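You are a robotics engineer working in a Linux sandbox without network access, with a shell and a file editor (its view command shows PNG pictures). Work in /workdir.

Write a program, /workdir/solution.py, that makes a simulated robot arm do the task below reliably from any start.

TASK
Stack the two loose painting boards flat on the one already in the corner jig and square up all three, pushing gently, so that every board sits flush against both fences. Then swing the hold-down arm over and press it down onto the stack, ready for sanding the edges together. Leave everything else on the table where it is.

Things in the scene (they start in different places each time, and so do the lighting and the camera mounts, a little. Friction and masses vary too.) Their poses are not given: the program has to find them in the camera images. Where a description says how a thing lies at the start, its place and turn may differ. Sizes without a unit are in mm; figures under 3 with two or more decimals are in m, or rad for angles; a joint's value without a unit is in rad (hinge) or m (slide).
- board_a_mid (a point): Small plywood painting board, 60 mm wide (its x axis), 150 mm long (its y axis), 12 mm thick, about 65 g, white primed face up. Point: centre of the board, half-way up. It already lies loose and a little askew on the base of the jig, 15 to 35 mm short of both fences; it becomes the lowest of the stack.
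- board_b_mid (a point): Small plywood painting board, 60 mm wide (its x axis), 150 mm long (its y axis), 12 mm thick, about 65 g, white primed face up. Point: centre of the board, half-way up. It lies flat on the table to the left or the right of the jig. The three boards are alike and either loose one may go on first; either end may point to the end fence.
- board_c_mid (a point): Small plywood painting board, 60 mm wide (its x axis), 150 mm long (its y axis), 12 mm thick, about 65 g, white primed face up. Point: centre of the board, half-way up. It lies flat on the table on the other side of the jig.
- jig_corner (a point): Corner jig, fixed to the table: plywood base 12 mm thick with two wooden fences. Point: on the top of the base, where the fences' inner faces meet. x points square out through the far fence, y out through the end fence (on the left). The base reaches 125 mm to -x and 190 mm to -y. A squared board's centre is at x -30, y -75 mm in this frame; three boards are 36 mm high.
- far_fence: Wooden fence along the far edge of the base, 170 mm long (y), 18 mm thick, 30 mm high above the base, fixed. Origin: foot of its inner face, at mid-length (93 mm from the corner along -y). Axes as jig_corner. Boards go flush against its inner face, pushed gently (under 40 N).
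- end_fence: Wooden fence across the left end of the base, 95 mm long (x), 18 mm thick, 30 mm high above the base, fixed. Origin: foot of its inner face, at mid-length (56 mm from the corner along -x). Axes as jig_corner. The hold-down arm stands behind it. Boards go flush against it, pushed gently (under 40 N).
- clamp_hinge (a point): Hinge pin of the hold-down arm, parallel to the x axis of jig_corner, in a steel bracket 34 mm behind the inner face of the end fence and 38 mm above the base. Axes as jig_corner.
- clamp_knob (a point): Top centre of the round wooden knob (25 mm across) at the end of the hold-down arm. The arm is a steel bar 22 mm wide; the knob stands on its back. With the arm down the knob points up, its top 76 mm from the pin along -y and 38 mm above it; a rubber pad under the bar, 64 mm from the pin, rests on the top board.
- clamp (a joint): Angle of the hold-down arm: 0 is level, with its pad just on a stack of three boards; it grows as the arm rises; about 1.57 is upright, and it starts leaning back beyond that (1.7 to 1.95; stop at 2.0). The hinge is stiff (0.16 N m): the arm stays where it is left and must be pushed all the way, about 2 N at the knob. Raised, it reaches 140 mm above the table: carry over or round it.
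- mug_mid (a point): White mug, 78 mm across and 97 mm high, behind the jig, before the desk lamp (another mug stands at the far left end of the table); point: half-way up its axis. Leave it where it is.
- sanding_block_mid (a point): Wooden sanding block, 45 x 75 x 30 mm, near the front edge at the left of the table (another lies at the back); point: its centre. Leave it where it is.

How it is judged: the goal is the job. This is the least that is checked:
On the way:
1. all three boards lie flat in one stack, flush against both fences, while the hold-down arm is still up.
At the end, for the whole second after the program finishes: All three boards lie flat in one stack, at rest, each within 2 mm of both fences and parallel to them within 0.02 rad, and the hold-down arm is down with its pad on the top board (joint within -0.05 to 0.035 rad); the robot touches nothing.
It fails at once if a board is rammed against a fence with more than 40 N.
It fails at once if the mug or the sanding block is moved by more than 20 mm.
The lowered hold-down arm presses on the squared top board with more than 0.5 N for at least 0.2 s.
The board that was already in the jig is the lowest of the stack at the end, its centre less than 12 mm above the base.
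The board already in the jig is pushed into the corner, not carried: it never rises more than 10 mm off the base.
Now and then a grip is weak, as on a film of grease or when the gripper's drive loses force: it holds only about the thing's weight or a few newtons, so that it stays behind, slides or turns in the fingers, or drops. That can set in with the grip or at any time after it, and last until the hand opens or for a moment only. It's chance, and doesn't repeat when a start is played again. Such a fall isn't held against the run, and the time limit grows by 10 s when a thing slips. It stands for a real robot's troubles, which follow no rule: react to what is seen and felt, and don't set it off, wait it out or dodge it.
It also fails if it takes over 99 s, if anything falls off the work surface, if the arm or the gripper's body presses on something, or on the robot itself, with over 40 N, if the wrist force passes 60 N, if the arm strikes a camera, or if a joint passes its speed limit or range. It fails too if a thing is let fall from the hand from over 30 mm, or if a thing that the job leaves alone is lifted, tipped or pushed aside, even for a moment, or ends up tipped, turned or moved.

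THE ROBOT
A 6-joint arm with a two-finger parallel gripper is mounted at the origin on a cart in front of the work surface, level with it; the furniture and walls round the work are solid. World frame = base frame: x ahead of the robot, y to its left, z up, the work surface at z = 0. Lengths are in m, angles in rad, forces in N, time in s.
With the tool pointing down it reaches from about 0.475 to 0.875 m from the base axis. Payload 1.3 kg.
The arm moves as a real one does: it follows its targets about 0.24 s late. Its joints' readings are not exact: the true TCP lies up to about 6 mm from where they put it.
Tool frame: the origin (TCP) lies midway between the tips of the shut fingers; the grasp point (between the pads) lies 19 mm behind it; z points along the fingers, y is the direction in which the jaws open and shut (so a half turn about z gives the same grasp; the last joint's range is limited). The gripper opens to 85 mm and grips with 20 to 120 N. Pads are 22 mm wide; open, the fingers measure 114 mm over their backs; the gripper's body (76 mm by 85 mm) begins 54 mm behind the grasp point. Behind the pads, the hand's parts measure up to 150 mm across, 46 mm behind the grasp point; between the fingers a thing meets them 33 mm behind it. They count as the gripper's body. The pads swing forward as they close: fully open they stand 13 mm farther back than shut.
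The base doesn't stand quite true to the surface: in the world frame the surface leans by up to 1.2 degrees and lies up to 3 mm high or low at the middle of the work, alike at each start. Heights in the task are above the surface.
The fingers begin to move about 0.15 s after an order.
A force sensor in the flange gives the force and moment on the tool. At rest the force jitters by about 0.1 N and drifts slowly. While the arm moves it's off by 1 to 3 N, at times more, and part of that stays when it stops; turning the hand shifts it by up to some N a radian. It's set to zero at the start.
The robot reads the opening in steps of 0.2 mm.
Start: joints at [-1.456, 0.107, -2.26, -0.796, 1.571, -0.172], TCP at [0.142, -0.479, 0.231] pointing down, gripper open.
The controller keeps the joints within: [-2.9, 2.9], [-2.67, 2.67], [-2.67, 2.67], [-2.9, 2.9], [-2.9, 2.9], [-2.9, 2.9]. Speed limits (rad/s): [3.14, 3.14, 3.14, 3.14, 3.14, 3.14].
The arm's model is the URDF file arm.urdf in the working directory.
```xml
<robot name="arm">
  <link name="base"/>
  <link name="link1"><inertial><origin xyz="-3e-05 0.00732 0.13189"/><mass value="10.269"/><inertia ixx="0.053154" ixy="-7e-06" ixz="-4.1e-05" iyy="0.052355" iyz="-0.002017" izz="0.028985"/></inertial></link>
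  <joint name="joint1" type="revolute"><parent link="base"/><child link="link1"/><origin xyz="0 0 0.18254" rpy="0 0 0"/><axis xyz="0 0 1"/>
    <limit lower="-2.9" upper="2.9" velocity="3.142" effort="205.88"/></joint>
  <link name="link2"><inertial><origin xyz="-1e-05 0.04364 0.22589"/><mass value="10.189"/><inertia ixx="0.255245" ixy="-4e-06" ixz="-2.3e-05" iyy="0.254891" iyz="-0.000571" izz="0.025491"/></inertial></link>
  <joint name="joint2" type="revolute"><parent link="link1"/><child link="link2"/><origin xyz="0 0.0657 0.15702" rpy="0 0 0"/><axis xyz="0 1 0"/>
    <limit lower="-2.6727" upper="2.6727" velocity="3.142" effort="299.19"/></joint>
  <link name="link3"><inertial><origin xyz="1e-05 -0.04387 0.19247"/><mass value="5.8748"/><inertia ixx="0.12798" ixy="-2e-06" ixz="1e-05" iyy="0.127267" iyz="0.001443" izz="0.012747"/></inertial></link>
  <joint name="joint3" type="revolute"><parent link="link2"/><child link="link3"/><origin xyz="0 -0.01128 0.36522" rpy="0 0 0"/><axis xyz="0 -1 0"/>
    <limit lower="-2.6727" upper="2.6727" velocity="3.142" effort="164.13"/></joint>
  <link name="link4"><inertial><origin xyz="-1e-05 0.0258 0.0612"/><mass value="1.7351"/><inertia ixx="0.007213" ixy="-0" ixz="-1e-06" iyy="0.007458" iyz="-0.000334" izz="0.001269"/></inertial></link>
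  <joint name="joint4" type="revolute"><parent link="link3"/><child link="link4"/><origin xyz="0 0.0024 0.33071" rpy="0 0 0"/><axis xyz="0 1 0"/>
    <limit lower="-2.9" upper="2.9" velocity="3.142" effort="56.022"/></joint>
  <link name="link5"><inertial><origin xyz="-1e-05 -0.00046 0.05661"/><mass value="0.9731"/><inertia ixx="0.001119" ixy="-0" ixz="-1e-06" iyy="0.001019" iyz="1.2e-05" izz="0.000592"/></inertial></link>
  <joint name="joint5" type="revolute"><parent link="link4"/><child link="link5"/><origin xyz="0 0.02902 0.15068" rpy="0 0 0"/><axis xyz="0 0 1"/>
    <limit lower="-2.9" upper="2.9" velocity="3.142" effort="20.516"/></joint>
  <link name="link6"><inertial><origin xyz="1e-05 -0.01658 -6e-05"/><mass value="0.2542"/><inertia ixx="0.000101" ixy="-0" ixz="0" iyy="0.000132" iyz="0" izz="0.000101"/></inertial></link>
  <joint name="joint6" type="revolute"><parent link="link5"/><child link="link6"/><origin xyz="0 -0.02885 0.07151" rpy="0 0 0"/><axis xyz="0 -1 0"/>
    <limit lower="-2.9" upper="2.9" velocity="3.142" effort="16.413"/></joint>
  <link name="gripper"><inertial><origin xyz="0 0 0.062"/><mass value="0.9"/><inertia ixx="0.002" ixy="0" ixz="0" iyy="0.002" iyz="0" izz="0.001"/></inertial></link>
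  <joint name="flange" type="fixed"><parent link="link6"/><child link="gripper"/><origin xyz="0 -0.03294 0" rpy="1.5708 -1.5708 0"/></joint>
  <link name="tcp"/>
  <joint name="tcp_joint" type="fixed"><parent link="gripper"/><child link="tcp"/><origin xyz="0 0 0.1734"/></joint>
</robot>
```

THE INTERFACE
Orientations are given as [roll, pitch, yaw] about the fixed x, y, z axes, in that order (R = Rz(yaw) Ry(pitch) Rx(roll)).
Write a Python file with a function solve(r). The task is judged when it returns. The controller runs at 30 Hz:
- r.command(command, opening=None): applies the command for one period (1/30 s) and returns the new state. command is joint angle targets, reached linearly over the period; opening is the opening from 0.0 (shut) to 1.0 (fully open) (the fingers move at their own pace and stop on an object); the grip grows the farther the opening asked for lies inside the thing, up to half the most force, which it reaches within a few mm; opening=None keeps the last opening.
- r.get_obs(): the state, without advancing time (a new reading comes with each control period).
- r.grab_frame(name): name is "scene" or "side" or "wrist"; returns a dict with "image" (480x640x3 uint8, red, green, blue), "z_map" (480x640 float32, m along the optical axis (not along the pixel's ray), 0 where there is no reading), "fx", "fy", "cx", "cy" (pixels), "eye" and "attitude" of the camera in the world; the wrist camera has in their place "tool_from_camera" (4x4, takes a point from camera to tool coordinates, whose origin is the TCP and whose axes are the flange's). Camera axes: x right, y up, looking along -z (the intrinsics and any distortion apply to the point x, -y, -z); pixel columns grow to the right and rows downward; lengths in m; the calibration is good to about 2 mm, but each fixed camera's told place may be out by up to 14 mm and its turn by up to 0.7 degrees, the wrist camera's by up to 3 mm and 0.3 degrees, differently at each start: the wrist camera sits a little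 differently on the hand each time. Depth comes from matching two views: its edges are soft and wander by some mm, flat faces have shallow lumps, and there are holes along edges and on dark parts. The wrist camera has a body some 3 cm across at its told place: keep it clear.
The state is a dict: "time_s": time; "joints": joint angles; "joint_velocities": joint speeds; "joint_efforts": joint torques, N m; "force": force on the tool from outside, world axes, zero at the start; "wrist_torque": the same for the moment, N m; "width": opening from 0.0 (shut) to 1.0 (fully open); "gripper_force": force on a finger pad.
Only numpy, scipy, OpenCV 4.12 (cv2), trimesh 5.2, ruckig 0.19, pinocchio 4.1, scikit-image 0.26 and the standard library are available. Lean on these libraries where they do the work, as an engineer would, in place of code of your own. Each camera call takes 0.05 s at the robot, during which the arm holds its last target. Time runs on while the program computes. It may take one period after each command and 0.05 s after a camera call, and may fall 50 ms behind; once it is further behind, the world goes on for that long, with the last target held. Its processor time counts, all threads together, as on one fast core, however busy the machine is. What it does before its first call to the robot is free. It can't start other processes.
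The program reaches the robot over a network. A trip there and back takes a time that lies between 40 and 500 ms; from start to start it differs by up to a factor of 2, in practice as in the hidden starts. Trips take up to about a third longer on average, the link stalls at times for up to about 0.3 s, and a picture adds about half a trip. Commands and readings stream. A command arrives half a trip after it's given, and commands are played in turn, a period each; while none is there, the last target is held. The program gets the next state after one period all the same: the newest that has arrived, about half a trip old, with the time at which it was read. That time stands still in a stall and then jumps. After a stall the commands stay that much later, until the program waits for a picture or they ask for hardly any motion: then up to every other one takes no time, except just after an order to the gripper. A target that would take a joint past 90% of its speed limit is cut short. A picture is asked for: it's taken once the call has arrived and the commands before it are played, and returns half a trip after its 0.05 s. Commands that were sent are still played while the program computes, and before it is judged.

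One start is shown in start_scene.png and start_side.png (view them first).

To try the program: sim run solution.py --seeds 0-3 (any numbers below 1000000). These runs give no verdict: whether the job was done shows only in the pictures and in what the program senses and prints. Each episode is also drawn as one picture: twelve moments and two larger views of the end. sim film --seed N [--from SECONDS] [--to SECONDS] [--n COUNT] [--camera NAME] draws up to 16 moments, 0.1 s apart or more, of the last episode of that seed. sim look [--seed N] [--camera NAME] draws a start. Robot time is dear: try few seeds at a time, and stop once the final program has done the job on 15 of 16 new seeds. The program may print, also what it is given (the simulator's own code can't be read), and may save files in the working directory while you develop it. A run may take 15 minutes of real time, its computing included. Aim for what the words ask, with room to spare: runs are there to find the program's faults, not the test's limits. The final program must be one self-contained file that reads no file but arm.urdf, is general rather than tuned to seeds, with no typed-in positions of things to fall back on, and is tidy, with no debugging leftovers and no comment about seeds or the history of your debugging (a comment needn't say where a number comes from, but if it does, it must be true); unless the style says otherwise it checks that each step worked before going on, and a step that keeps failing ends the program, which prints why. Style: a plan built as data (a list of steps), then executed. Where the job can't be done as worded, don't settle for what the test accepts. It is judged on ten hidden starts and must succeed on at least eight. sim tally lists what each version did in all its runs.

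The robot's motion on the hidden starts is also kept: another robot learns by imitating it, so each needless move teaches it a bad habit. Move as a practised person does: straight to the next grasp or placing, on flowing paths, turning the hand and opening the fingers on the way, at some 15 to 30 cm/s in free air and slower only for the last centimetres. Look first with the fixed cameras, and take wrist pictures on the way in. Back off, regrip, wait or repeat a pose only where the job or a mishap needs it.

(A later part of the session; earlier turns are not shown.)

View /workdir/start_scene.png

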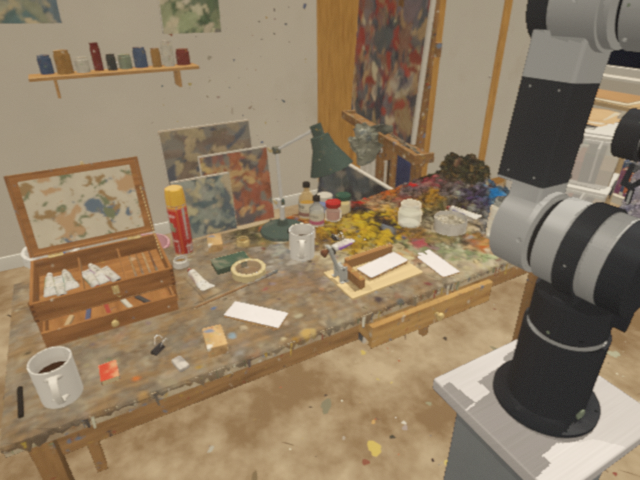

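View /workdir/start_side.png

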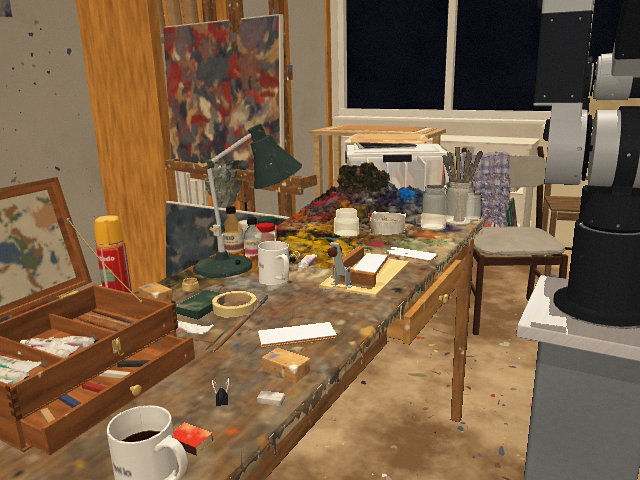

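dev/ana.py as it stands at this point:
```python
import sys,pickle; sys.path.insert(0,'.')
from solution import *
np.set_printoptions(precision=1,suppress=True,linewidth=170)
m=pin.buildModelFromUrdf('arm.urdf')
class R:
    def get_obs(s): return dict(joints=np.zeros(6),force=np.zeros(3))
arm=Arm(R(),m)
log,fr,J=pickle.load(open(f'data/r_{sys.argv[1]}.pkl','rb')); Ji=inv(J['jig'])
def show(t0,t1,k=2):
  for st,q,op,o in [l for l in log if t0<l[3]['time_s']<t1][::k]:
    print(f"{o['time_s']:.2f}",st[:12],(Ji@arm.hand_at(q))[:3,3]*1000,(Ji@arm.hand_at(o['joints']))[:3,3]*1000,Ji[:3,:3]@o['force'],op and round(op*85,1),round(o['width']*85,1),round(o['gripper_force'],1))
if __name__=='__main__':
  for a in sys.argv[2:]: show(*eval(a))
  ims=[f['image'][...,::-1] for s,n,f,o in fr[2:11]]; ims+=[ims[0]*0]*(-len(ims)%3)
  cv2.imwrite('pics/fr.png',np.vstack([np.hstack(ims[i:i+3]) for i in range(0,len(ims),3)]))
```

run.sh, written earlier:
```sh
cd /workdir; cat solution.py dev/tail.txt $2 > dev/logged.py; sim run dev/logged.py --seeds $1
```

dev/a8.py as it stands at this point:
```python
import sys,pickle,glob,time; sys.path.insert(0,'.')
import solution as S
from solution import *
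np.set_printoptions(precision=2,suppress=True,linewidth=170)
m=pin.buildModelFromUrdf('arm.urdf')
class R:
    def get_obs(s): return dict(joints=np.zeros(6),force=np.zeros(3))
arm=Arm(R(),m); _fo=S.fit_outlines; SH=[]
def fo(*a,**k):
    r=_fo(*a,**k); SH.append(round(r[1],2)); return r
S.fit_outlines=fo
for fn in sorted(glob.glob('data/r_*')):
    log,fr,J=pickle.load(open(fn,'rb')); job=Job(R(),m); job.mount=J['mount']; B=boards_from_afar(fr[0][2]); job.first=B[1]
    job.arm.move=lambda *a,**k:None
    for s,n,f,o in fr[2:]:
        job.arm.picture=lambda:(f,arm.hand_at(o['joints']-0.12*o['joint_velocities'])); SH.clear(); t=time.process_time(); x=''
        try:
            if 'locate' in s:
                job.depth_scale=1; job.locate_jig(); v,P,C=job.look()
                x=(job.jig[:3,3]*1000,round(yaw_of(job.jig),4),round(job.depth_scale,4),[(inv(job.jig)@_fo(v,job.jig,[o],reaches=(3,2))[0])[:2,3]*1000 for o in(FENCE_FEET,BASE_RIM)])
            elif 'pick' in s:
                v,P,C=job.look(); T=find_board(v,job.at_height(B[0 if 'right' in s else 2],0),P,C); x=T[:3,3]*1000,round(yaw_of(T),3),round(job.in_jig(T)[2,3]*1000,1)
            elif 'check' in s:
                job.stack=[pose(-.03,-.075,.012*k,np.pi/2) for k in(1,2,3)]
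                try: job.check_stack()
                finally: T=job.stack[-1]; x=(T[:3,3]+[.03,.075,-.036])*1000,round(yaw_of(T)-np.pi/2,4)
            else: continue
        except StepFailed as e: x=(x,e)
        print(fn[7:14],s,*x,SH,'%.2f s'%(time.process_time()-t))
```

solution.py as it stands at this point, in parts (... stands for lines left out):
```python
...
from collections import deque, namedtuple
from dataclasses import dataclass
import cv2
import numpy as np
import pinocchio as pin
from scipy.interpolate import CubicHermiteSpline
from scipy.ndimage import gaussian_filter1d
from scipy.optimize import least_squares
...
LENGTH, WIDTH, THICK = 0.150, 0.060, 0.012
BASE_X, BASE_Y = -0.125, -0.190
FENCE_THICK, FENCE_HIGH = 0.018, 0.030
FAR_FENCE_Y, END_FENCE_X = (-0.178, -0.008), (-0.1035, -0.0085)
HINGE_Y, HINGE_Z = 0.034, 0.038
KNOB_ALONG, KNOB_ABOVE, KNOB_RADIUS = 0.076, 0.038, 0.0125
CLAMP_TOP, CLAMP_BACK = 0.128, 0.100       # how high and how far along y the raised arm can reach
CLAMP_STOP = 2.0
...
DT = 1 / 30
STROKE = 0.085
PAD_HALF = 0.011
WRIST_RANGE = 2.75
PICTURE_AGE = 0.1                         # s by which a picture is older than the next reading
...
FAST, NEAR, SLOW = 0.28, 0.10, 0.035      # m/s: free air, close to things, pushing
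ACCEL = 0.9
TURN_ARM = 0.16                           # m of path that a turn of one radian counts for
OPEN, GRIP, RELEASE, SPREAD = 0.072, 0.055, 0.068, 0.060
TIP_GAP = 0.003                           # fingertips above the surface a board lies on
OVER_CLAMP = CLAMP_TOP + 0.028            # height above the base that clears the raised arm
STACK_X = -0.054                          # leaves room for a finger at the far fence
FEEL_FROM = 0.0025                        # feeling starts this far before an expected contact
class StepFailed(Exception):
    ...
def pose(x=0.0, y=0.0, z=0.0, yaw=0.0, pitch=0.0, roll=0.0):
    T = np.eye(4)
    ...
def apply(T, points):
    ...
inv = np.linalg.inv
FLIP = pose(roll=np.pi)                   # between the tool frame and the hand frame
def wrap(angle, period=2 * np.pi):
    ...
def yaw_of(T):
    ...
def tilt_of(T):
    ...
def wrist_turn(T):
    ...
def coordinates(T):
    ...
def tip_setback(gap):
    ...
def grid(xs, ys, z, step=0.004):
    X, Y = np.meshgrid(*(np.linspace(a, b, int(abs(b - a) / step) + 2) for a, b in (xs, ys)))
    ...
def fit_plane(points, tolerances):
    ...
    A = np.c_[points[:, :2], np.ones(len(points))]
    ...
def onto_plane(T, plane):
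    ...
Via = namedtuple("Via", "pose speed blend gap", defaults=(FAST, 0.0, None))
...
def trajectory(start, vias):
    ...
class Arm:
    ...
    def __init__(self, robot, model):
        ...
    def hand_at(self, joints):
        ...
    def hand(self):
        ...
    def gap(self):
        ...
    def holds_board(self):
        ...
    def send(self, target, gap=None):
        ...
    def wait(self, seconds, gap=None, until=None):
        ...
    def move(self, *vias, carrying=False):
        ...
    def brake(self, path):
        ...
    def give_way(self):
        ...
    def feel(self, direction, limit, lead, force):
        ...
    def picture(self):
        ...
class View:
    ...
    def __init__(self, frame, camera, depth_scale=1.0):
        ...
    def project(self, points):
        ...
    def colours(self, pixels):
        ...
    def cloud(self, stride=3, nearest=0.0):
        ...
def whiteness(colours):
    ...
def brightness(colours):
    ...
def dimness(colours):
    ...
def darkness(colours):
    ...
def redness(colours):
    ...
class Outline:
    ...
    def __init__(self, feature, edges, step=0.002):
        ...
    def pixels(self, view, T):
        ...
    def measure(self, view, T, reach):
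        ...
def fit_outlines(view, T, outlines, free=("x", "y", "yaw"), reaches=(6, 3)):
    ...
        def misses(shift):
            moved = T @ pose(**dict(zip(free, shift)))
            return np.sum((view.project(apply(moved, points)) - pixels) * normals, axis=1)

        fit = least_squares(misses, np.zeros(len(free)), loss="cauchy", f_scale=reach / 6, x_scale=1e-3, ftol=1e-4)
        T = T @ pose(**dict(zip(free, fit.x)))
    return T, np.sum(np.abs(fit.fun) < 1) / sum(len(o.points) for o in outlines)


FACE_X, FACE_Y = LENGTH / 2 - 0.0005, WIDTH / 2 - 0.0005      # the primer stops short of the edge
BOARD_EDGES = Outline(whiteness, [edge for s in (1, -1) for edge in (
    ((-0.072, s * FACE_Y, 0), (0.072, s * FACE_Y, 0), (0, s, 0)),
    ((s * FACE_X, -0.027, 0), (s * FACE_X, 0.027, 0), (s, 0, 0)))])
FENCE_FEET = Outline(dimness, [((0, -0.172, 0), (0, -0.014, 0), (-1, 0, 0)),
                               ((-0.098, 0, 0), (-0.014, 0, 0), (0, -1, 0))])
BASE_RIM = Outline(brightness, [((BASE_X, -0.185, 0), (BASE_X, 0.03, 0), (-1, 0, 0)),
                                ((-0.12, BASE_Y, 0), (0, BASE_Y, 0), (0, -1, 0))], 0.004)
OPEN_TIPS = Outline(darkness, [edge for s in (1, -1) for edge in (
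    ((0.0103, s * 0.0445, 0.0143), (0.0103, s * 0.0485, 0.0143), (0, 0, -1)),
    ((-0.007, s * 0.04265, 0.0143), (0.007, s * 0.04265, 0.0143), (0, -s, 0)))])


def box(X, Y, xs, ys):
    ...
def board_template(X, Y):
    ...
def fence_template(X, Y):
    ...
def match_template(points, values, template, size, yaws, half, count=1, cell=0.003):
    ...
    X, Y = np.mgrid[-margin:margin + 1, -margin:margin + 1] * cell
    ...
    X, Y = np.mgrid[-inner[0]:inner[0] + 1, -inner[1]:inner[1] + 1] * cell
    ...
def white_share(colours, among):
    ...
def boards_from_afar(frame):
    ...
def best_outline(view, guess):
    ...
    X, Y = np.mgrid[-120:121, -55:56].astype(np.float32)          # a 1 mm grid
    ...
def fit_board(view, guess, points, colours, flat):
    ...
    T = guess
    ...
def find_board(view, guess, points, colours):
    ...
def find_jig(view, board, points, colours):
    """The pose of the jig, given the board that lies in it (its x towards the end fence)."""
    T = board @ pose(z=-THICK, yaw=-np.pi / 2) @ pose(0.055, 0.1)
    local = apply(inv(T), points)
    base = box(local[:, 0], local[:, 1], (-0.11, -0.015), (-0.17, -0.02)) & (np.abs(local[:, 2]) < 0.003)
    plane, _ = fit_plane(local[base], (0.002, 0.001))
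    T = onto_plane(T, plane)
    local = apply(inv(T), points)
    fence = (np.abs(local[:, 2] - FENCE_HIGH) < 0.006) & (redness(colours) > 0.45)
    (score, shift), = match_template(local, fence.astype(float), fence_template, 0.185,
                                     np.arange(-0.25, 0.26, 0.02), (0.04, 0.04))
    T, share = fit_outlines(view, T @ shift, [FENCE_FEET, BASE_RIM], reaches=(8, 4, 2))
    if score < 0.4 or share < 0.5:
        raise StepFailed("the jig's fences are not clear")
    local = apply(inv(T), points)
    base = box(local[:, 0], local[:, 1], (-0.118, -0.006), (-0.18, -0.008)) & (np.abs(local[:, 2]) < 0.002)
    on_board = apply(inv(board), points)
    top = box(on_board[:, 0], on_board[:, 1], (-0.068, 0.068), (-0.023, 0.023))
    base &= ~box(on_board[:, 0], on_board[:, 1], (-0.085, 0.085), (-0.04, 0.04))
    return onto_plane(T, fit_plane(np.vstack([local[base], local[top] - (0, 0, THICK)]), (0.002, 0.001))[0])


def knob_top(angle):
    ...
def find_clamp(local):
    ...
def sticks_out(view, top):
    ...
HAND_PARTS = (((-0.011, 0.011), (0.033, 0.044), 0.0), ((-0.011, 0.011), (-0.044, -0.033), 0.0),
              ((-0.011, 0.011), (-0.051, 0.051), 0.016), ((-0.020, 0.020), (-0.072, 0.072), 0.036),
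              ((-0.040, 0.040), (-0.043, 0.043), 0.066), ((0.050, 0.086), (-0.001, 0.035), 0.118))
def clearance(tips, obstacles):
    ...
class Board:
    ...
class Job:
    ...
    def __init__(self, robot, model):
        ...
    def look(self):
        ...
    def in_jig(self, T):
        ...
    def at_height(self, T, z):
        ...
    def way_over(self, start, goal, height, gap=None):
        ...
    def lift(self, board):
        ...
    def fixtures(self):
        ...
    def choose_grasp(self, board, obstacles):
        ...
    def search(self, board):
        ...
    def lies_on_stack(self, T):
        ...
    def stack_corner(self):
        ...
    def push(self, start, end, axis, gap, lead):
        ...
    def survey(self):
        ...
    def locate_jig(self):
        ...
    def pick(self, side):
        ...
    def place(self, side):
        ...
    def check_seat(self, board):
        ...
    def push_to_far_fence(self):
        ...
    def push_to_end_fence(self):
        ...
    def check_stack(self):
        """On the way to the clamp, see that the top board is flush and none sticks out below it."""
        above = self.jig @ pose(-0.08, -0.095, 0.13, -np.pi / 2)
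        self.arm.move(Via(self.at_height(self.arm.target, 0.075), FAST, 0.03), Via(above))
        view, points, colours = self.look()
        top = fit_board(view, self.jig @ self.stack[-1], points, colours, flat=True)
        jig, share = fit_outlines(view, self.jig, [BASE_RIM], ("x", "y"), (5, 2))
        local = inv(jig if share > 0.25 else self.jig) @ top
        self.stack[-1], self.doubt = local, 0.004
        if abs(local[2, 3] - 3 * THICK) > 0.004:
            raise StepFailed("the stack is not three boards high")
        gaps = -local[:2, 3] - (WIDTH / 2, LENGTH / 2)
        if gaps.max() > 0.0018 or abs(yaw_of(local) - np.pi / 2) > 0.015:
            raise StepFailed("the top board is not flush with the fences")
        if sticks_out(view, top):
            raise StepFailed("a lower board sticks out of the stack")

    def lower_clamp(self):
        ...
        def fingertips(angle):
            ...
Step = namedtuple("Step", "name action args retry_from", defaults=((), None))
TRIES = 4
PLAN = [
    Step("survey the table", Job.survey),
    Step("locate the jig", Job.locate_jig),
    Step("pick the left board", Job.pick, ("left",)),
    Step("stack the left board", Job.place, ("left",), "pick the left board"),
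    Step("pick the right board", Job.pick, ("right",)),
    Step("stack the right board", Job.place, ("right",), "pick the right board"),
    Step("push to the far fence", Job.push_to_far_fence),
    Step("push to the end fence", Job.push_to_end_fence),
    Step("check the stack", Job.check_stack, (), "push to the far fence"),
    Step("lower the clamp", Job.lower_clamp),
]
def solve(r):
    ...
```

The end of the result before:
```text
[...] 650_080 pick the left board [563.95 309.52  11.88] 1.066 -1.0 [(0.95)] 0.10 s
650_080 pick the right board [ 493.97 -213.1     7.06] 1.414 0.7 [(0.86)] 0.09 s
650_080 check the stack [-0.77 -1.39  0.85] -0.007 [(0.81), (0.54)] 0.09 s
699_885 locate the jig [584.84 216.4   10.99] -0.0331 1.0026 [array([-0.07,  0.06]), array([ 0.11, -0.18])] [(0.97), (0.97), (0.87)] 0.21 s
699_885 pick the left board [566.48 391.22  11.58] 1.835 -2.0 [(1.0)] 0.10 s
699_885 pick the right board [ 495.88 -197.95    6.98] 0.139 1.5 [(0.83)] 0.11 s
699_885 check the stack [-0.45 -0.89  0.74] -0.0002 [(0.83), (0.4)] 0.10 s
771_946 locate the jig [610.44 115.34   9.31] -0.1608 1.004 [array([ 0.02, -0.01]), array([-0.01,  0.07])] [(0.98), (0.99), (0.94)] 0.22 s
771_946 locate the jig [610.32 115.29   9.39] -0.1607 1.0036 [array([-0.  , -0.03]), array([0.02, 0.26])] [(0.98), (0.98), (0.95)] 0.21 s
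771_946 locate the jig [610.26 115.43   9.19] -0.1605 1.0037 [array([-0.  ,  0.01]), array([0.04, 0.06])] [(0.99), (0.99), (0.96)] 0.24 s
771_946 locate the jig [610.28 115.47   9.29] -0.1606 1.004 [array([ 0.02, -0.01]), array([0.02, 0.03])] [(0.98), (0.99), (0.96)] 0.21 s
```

```bash
cd /workdir; sed -i "s/for t,i in((.*/for t,i in(('502_092',2),('650_080',2),('699_885',2)):/" dev/a7.py; python dev/a7.py
```

View /workdir/pics/fr.png

```text
502_092 [0.58  0.05  0.024] 1.701696020694471
   fit [0.5581 0.0532 0.0236] 1.802 -> [0.5579 0.0529 0.0236] 1.801 0.8838383838383839
   fit [0.5951 0.1613 0.0132] 0.18 -> [0.5914 0.1611 0.0132] 0.209 0.45320197044334976
the jig's fences are not clear
650_080 [0.51  0.01  0.024] 1.701696020694471
   fit [0.4907 0.0065 0.0221] 1.602 -> [0.4918 0.0072 0.0221] 1.603 0.9747474747474747
   fit [0.5465 0.109  0.0118] 0.062 -> [0.5488 0.1083 0.0118] 0.037 0.7241379310344828
699_885 [0.525 0.085 0.024] 1.5707963267948963
   fit [0.523  0.113  0.0227] 1.561 -> [0.5223 0.114  0.0227] 1.56 0.9696969696969697
   fit [0.5844 0.2163 0.0119] -0.021 -> [0.5848 0.2162 0.0119] -0.033 0.8669950738916257
```

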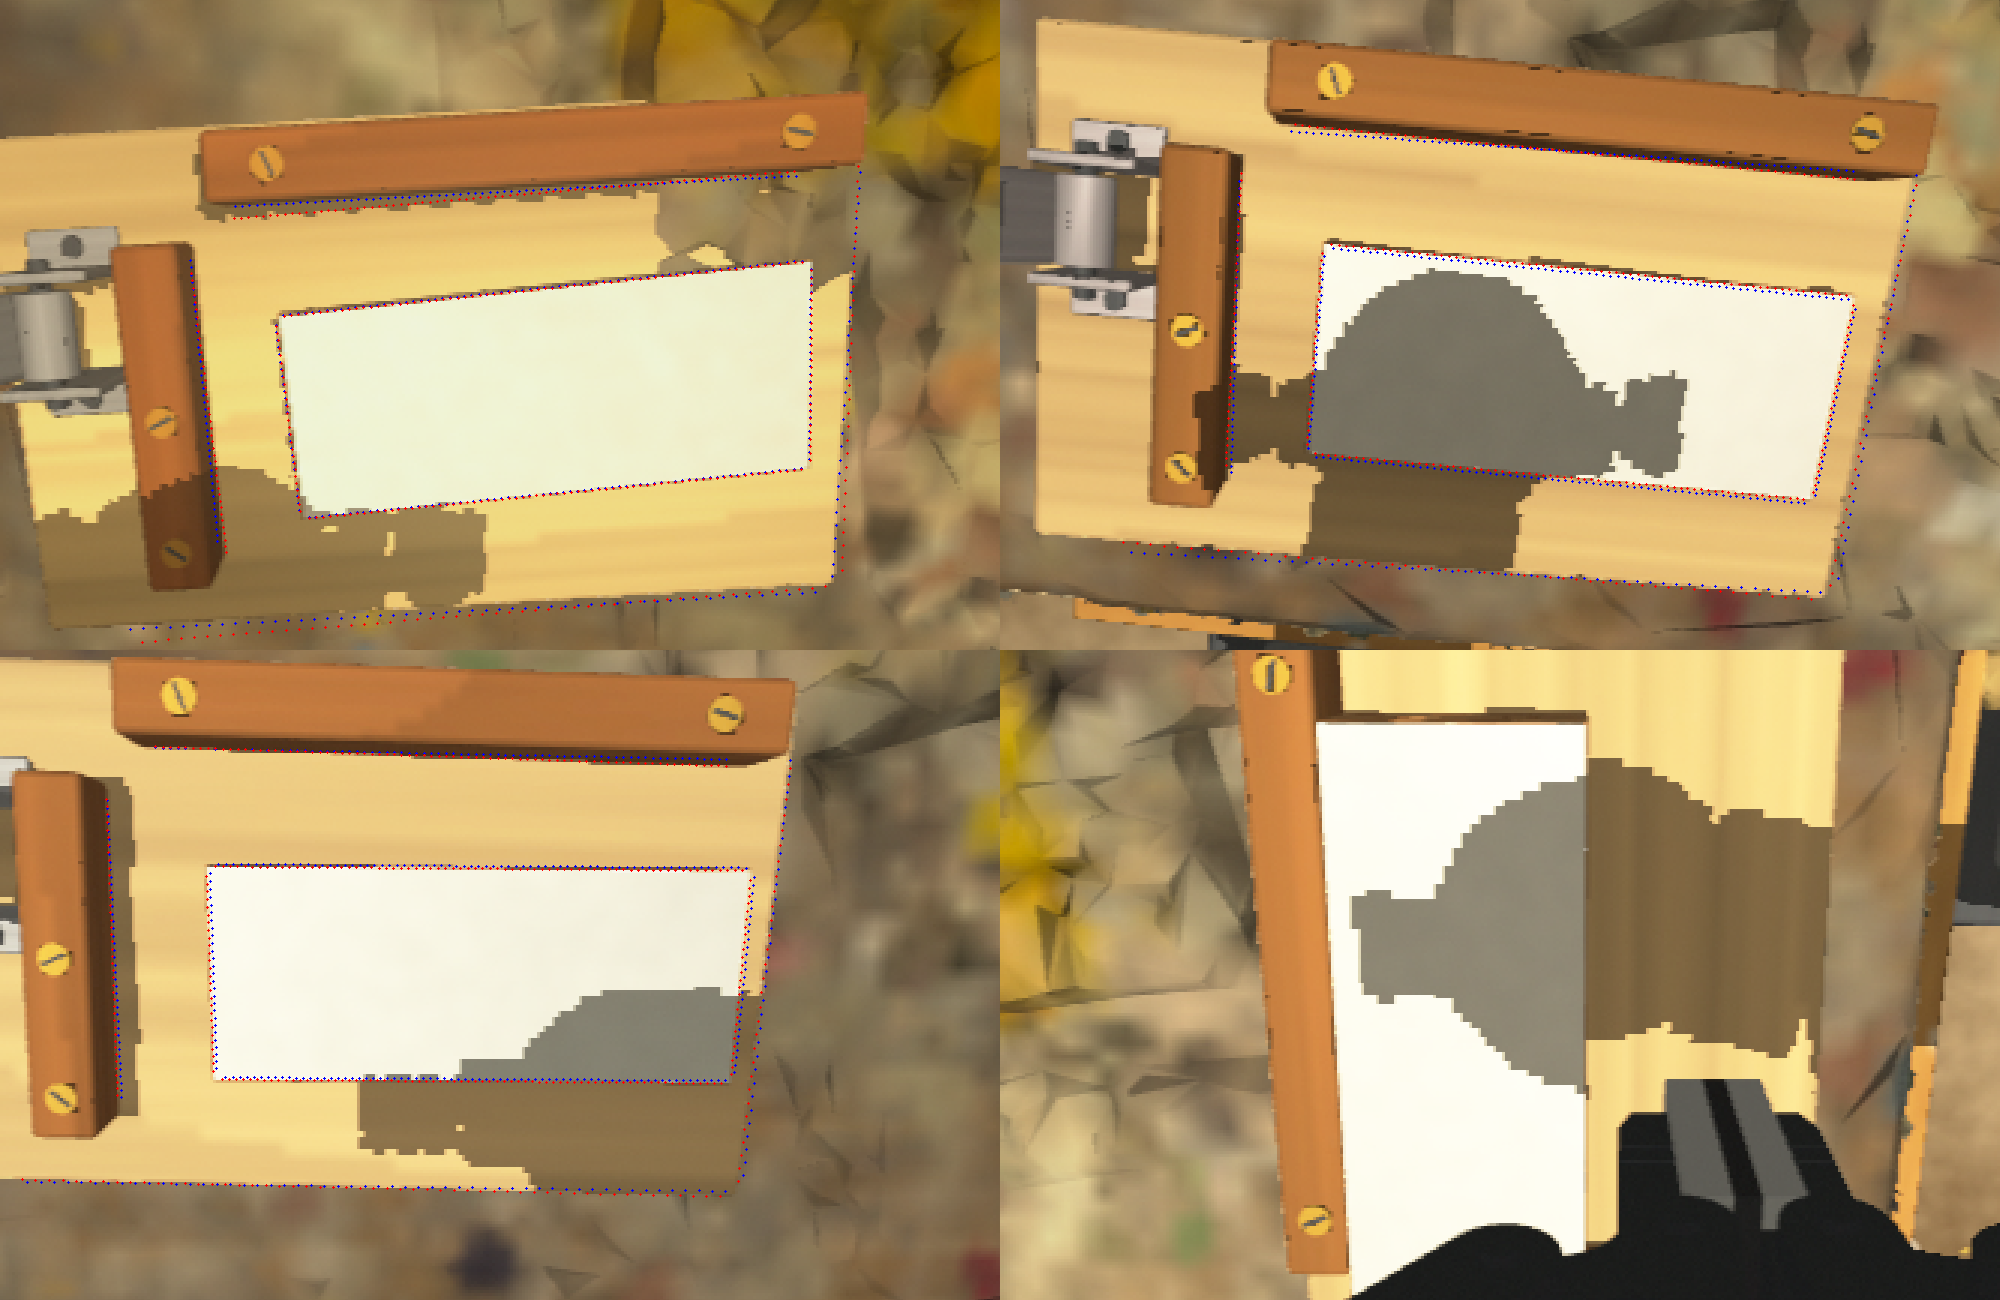

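```bash
cd /workdir; python - <<'E'
exec(open('dev/ed.py').read())
rep("BASE_RIM = ",'''FENCE_BACKS = Outline(redness, [((FENCE_THICK, -0.172, 0.0285), (FENCE_THICK, -0.014, 0.0285), (1, 0, 0)),
                                ((-0.098, FENCE_THICK, 0.0285), (-0.014, FENCE_THICK, 0.0285), (0, 1, 0))])
BASE_RIM = ''')
rep('''    T, share = fit_outlines(view, T @ shift, [FENCE_FEET, BASE_RIM], reaches=(8, 4, 2))
''','''    T, _ = fit_outlines(view, T @ shift, [FENCE_BACKS, BASE_RIM], reaches=(8, 4))
    T, share = fit_outlines(view, T, [FENCE_BACKS, BASE_RIM, FENCE_FEET], reaches=(2, 2))
''')
rep('[BASE_RIM], ("x", "y"), (5, 2))','[FENCE_BACKS, BASE_RIM], reaches=(5, 2))')
save()
E
sed -i 's/for o in(FENCE_FEET,BASE_RIM)/for o in(FENCE_FEET,BASE_RIM,FENCE_BACKS)/' dev/a8.py; OMP_NUM_THREADS=1 python dev/a8.py | sed 's/np.float64//g' | grep -v pick
cat > dev/inspect.txt <<'E'

_s2=solve
def solve(r):
    _s2(r); job=_J[0]; out=[]
    if job.jig is None: return
    for p in (pose(-0.012,0.045,0.10,-np.pi/2),pose(-0.012,-0.04,0.10,-np.pi/2),pose(-0.10,-0.12,0.07,-np.pi/2)):
        job.arm.move(Via(job.jig@p)); out.append(job.arm.picture()[0]['image'][...,::-1])
    tag='%03d_%03d'%tuple(abs(np.round(job.robot.fr[0][2]['eye'][:2]*1e4))%1000)
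    cv2.imwrite(f'/workdir/pics/insp_{tag}.png',np.hstack([cv2.resize(i[:350,130:450],None,fx=2,fy=2,interpolation=cv2.INTER_CUBIC) for i in out]))
E
sh dev/run.sh 2-3 dev/inspect.txt
```

```text
502_092 locate the jig [595.27 160.68  10.41] 0.1862 1.0078 [array([-0.13,  0.17]), array([ 1.3 , -0.35]), array([ 0.01, -0.81])] [(0.88), (0.98), (0.84), (0.82)] 0.30 s
502_092 check the stack [-0.15 -0.67  0.48] -0.0051 [(0.81), (0.64)] 0.11 s
592_212 locate the jig [580.86 127.01  10.26] -0.0841 0.997 [array([-0.1 ,  0.14]), array([0.89, 0.06]), array([-0.06, -0.94])] [(1.0), (1.0), (0.92), (0.84)] 0.30 s
592_212 check the stack [ 0.13 -0.77  0.51] -0.0031 [(0.79), (0.69)] 0.10 s
594_163 locate the jig [603.88 134.85   9.58] -0.1594 1.0061 [array([0.08, 0.41]), array([0.27, 0.26]), array([-0.12, -0.17])] [(0.99), (0.98), (0.92), (0.95)] 0.28 s
594_163 locate the jig [604.16 134.85   9.8 ] -0.1606 1.006 [array([0.11, 0.42]), array([0.16, 0.12]), array([-0.1 , -0.26])] [(0.99), (1.0), (0.91), (0.95)] 0.25 s
594_163 check the stack [-0.42 -0.65  0.61] -0.0064 [(0.79), (0.67)] 0.11 s
650_080 locate the jig [548.67 107.87  10.35] 0.0375 1.0043 [array([0.15, 0.53]), array([0.16, 1.46]), array([-0.37, -0.11])] [(0.97), (0.98), (0.75), (0.85)] 0.28 s
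650_080 check the stack [-0.48 -1.41  0.85] -0.0088 [(0.81), (0.6)] 0.11 s
699_885 locate the jig [584.64 216.26  10.99] -0.0334 1.0026 [array([0.13, 0.22]), array([ 0.3 , -0.03]), array([-0.37, -0.51])] [(0.97), (0.97), (0.86), (0.9)] 0.31 s
699_885 check the stack [-0.24 -0.9   0.73] -0.0011 [(0.83), (0.56)] 0.10 s
771_946 locate the jig [610.28 115.25   9.3 ] -0.161 1.004 [array([0.16, 0.1 ]), array([0.14, 0.18]), array([-0.25, -0.6 ])] [(0.98), (0.99), (0.92), (0.94)] 0.26 s
771_946 locate the jig [610.17 115.15   9.4 ] -0.161 1.0036 [array([0.12, 0.14]), array([0.15, 0.42]), array([-0.28, -0.43])] [(0.98), (0.98), (0.92), (0.97)] 0.27 s
771_946 locate the jig [610.12 115.29   9.19] -0.161 1.0037 [array([0.11, 0.17]), array([0.16, 0.21]), array([-0.29, -0.54])] [(0.99), (0.99), (0.93), (0.95)] 0.26 s
771_946 locate the jig [610.13 115.35   9.29] -0.1608 1.004 [array([0.15, 0.12]), array([0.15, 0.17]), array([-0.27, -0.49])] [(0.98), (0.99), (0.93), (0.96)] 0.26 s
seed 2: ran (49.89 s, 0.06 s of it while the program computed)
  peaks (forces smoothed over 0.04 s; joint_speed as a share of its limit): {'wrist_N': 15.23, 'joint_speed': 0.56}
  printed:
        0.0 survey the table: 
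        0.0 locate the jig: jig [0.6101 0.1153 0.0093] -0.161 n [ 0.0028 -0.0085] A [-0.0527 -0.0953] -0.027 clamp -0.0301
        4.1 pick the left board: [0.4908 0.3716 0.0113] 2.75 tilt 0.000 inhand [0.     0.     0.0142] room 0.0870
        feel err mm -1.75 dt 1.12 F [-3.  -0.3  3.6] grip 66.0 57.9
        8.3 stack the left board: inhand [-0.     -0.      0.0138]
       13.5 pick the right board: [ 0.4869 -0.1267  0.0071] 2.96 tilt 0.000 inhand [0.     0.     0.0142] room 0.0240
       17.6 stack the right board: inhand [0.     0.     0.0142]
    Could not stack the right board: the board slipped out of the fingers. Trying again.
       18.9 pick the right board: [ 0.4867 -0.1265  0.0062] -0.19 tilt 0.003 inhand [0.     0.     0.0142] room 0.0209
        feel err mm -2.01 dt 1.16 F [-2.  -0.6  3.6] grip 67.1 57.9
       22.6 stack the right board: inhand [-0.      0.      0.0146]
        feel err mm -0.32 dt 1.62 F [-6.  -0.5  3.7] grip 3.7 60.0
       26.9 push to the far fence: 
        feel err mm 0.22 dt 1.39 F [-0.7 -5.5  0.8] grip 3.1 0.0
       31.8 push to the end fence: 
       36.5 check the stack: top gaps [ 0.0771 -0.6908  0.6496] yaw -0.0009
        feel err mm -2.19 dt 0.88 F [-2.4 -1.   5.2] grip 2.6 0.0
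       38.2 lower the clamp: 
    Done: the stack is square and clamped.
    tag 771_946
seed 3: ran (42.11 s, 0.06 s of it while the program computed)
  peaks (forces smoothed over 0.04 s; joint_speed as a share of its limit): {'wrist_N': 14.92, 'joint_speed': 0.53}
  printed:
        0.0 survey the table: 
        0.0 locate the jig: jig [0.5487 0.1077 0.0104] 0.037 n [ 0.0026 -0.0127] A [-0.0608 -0.0986] -0.006 clamp -0.0300
        3.7 pick the left board: [0.5636 0.3095 0.0117] 1.07 tilt 0.000 inhand [0.     0.     0.0142] room 0.0615
        feel err mm -1.74 dt 1.00 F [-1.5 -0.4  2.6] grip 65.6 57.9
        7.4 stack the left board: inhand [ 0.     -0.      0.0134]
       12.1 pick the right board: [ 0.494  -0.2129  0.0069] 1.42 tilt 0.000 inhand [0.     0.     0.0142] room 0.0494
        feel err mm -1.66 dt 0.93 F [-1.7  1.   2.8] grip 64.4 57.9
       15.9 stack the right board: inhand [-0.      0.      0.0134]
        feel err mm -0.05 dt 1.22 F [-5.1 -0.2  4.9] grip 3.4 60.0
       19.7 push to the far fence: 
        feel err mm -0.1 dt 1.27 F [ 1.6 -5.1 -1.2] grip 3.3 0.0
       24.3 push to the end fence: 
       29.0 check the stack: top gaps [-0.2977 -1.3744  1.0506] yaw -0.0052
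        feel err mm -1.28 dt 0.98 F [-3.7 -2.   5.9] grip 3.0 0.0
       30.5 lower the clamp: 
    Done: the stack is square and clamped.
    tag 650_080
seed 2 drawn, picture: /workdir/pics/film_17_2.png
seed 3 drawn, picture: /workdir/pics/film_17_3.png
2 run
```

View /workdir/pics/insp_650_080.png

```bash
cd /workdir; python dev/ana.py 771_946 17.3,19.3,2; python dev/ana.py 650_080 26,29.2,3
```

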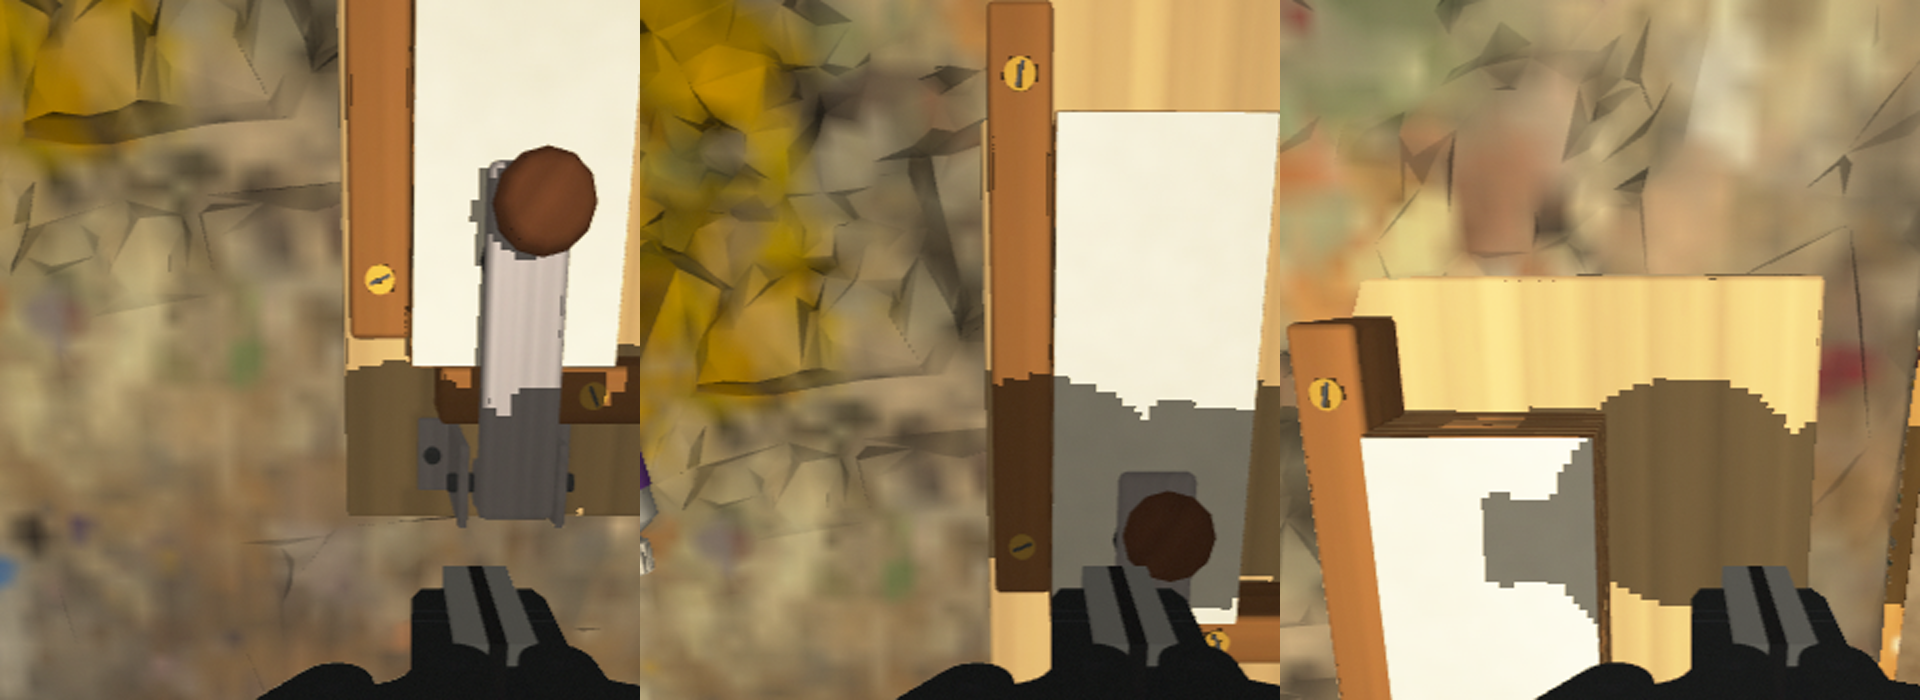

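```text
17.33 pick the rig [ -82.8 -258.7  -14.6] [ -82.6 -259.1   -7.6] [-0.8  2.   0.6] 55.0 72.0 0.0
17.40 pick the rig [ -82.8 -258.7  -14.6] [ -82.9 -258.9  -10.7] [-0.5  1.4 -0.3] 55.0 72.0 0.0
17.45 pick the rig [ -82.8 -258.7  -14.6] [ -83.  -258.8  -12.1] [-0.   1.6 -1.1] 55.0 72.0 0.0
17.53 pick the rig [ -82.8 -258.7  -14.6] [ -82.8 -258.7  -13.2] [ 0.2  1.4 -0.5] 55.0 70.6 0.0
17.59 pick the rig [ -82.8 -258.7  -14.6] [ -82.6 -258.7  -13.6] [ 0.4  1.1 -0.2] 55.0 62.7 0.0
17.68 stack the ri [ -82.8 -258.7  -14.5] [ -81.7 -258.9  -13.1] [-0.1  1.3  2.8] None 57.9 66.4
17.73 stack the ri [ -82.8 -258.7  -13.4] [ -81.7 -258.9  -13.1] [-2.3  1.9  5.1] None 57.9 66.7
17.80 stack the ri [ -82.8 -258.7   -9.6] [ -81.7 -258.9  -13.1] [-3.7  2.1  8.2] None 57.9 67.1
17.87 stack the ri [ -82.8 -258.7   -3.4] [ -81.7 -258.9  -13.3] [-0.6  2.1  4.7] None 57.9 67.3
17.93 stack the ri [ -82.8 -258.7    4.1] [ -82.2 -258.8  -13.9] [-0.4  1.   0.4] None 59.5 7.2
18.01 stack the ri [ -82.8 -258.7   14.5] [ -82.2 -258.8  -13.9] [-0.3  1.2 -0.2] None 59.7 3.6
18.07 stack the ri [ -82.8 -258.7   28.4] [ -82.4 -258.8  -13.7] [ 0.2  1.3 -0.4] None 59.7 3.3
18.12 stack the ri [ -82.7 -257.8   42.6] [ -82.9 -258.7  -12.2] [-0.2  1.6 -0.9] None 59.7 3.0
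18.19 stack the ri [ -82.  -254.3   53.2] [ -83.2 -258.6   -8.3] [ 0.6  1.1 -0.5] None 59.7 2.2
18.26 stack the ri [ -80.9 -248.    58.9] [ -83.2 -258.5   -2.2] [ 0.4  1.9 -0. ] None 57.3 0.0
18.32 stack the ri [ -79.5 -240.    60. ] [ -83.1 -258.5    6. ] [ 0.5  1.7 -0.5] None 55.0 0.0
18.40 stack the ri [ -78.3 -233.3   60. ] [ -82.8 -258.5   17.9] [-0.5  0.6 -1.5] None 55.0 0.0
18.47 stack the ri [ -77.6 -228.9   60. ] [ -81.9 -258.    30.2] [0.1 1.8 0.3] None 55.0 0.0
18.52 stack the ri [ -77.2 -227.    60. ] [ -81.  -256.7   39. ] [ 0.2  2.6 -2. ] None 55.0 0.0
18.60 stack the ri [ -77.2 -227.    60. ] [ -79.3 -251.9   50.5] [-0.1  0.3 -0.2] 68.0 55.0 0.0
18.66 stack the ri [ -77.2 -227.    60. ] [ -78.5 -247.    55.3] [0.5 0.1 1.1] 68.0 55.0 0.0
18.73 stack the ri [ -77.2 -227.    60. ] [ -77.9 -240.2   58.4] [ 0.5  2.1 -0.3] 68.0 55.0 0.0
18.80 stack the ri [ -77.2 -227.    60. ] [ -77.9 -235.1   59.5] [0.4 1.8 0.7] 68.0 55.0 0.0
18.86 stack the ri [ -77.2 -227.    60. ] [ -78.  -231.8   59.9] [ 0.3  1.7 -0.1] 68.0 55.5 0.0
18.93 pick the rig [ -77.2 -227.    60.4] [ -78.  -229.3   60.2] [0.1 1.  0.2] None 65.6 0.0
18.97 pick the rig [ -77.2 -227.    62.8] [ -78.1 -228.6   60.2] [-0.3  1.7 -0.4] None 67.7 0.0
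18.97 pick the rig [ -77.2 -227.    68.7] [ -78.1 -228.6   60.2] [-0.3  1.7 -0.4] None 67.7 0.0
18.97 pick the rig [ -77.2 -227.    78.7] [ -78.1 -228.6   60.2] [-0.3  1.7 -0.4] None 67.7 0.0
19.18 pick the rig [ -77.2 -227.    92.7] [ -77.6 -227.3   60.2] [-0.4  1.  -0.6] None 68.1 0.0
19.27 pick the rig [ -77.3 -228.1  109.9] [ -77.6 -227.1   60.2] [-0.3  0.7 -0.2] None 68.1 0.0
26.03 push to the  [ -39.1 -193.3   44.2] [ -48.4 -170.2   53.2] [-0.5 -0.3 -1.1] None 0.0 0.0
26.14 push to the  [ -39.  -193.6   34.3] [ -44.7 -179.9   53.2] [ 0.6  0.6 -0.6] None 0.0 0.0
26.24 push to the  [ -39.  -193.6   24.3] [ -41.7 -186.8   51.7] [-0.7  0.2  0.6] None 0.0 0.0
26.34 push to the  [ -39.  -193.6   14.3] [ -40.9 -190.4   45.3] [ 0.6 -1.2 -0.4] None 0.0 0.0
26.43 push to the  [ -39.  -193.5    5.5] [ -40.3 -192.    37.7] [ 0.8 -0.4  0.1] None 0.0 0.0
26.54 push to the  [ -38.9 -190.     3.2] [ -39.9 -192.8   27.2] [-0.1 -0.2 -0.3] None 0.0 0.0
26.64 push to the  [ -38.8 -186.5    3.3] [ -40.  -193.    17.4] [ 0.3 -0.6 -0.9] None 0.0 0.0
26.74 push to the  [ -38.6 -183.     3.4] [ -40.3 -192.6    9.5] [-0.3 -1.5 -1.2] None 0.0 0.0
26.83 push to the  [ -38.5 -179.5    3.6] [ -39.9 -190.6    6. ] [ 0.3 -0.4 -0.6] None 0.0 0.0
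26.94 push to the  [ -38.4 -176.     3.7] [ -39.  -187.3    4.9] [ 0.7 -0.6 -0.8] None 0.0 0.0
27.04 push to the  [ -38.3 -172.5    3.8] [ -38.1 -184.3    4.7] [-0.6 -2.8 -0.8] None 0.0 0.8
27.14 push to the  [ -38.2 -169.     4. ] [ -37.5 -181.2    4.8] [-0.9 -3.4 -1.1] None 0.0 0.9
27.24 push to the  [ -38.1 -165.6    4.1] [ -37.5 -177.7    4.7] [-0.9 -2.6  0.1] None 0.0 1.0
27.34 push to the  [ -38.  -163.7    4.2] [ -37.5 -173.8    4.5] [-0.6 -2.6  0.1] None 0.0 0.8
27.44 push to the  [ -38.  -163.5    4.2] [ -37.8 -170.1    4.2] [-0.4 -2.6 -0.6] None 0.0 0.8
27.54 push to the  [ -38.  -163.5    4.2] [ -38.  -166.8    3.9] [-0.3 -2.1 -1.1] None 0.0 0.7
27.63 push to the  [ -38.  -163.2    4.2] [ -38.1 -165.     3.8] [ 0.4 -2.9 -0.6] None 0.0 0.7
27.74 push to the  [ -38.  -162.7    4.2] [ -38.2 -164.2    3.8] [ 0.5 -3.1 -0.2] None 0.0 0.8
27.83 push to the  [ -38.  -162.2    4.2] [ -38.2 -163.8    3.8] [ 0.1 -3.5 -0.2] None 0.0 0.8
27.94 push to the  [ -38.  -161.7    4.2] [ -38.3 -163.3    3.7] [ 0.2 -3.3 -0.3] None 0.0 0.7
28.04 push to the  [ -38.  -161.2    4.2] [ -38.3 -162.6    3.8] [-0.3 -2.5 -0.7] None 0.0 0.5
28.14 push to the  [ -38.  -160.7    4.2] [ -38.4 -162.     3.8] [ 0.2 -2.5 -1.7] None 0.0 0.4
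28.24 push to the  [ -38.  -160.2    4.2] [ -38.3 -161.5    3.9] [-0.1 -2.5 -1.6] None 0.0 0.4
28.33 push to the  [ -38.  -159.7    4.2] [ -38.1 -161.2    4. ] [ 0.1 -2.7 -1.4] None 0.0 0.5
28.44 push to the  [ -38.  -159.2    4.2] [ -38.1 -161.1    4.1] [ 0.9 -4.2 -2.2] None 0.0 1.4
28.54 push to the  [ -38.  -158.7    4.2] [ -37.9 -161.1    4.4] [ 1.  -5.8 -2.1] None 0.0 2.2
28.64 push to the  [ -38.  -158.2    4.2] [ -37.8 -161.1    4.5] [ 1.  -7.4 -1.8] None 0.0 3.1
28.74 push to the  [ -38.  -158.4    4.2] [ -37.8 -161.1    4.7] [ 0.7 -8.7 -1.8] None 0.0 3.8
28.84 push to the  [ -38.  -162.1    4.2] [ -37.7 -161.1    4.8] [ 1.1 -9.5 -1.7] None 0.0 4.4
28.93 push to the  [ -38.  -164.8    4.2] [ -37.7 -161.1    4.9] [  0.9 -10.4  -1.9] None 0.0 4.7
29.03 check the st [ -38.  -165.     4.3] [ -37.7 -161.1    4.9] [ 1.1 -9.4 -1.6] None 0.0 4.2
29.14 check the st [ -38. -165.    7.] [ -38.  -161.1    4.5] [ 0.3 -1.7 -1.7] None 0.0 0.7
```

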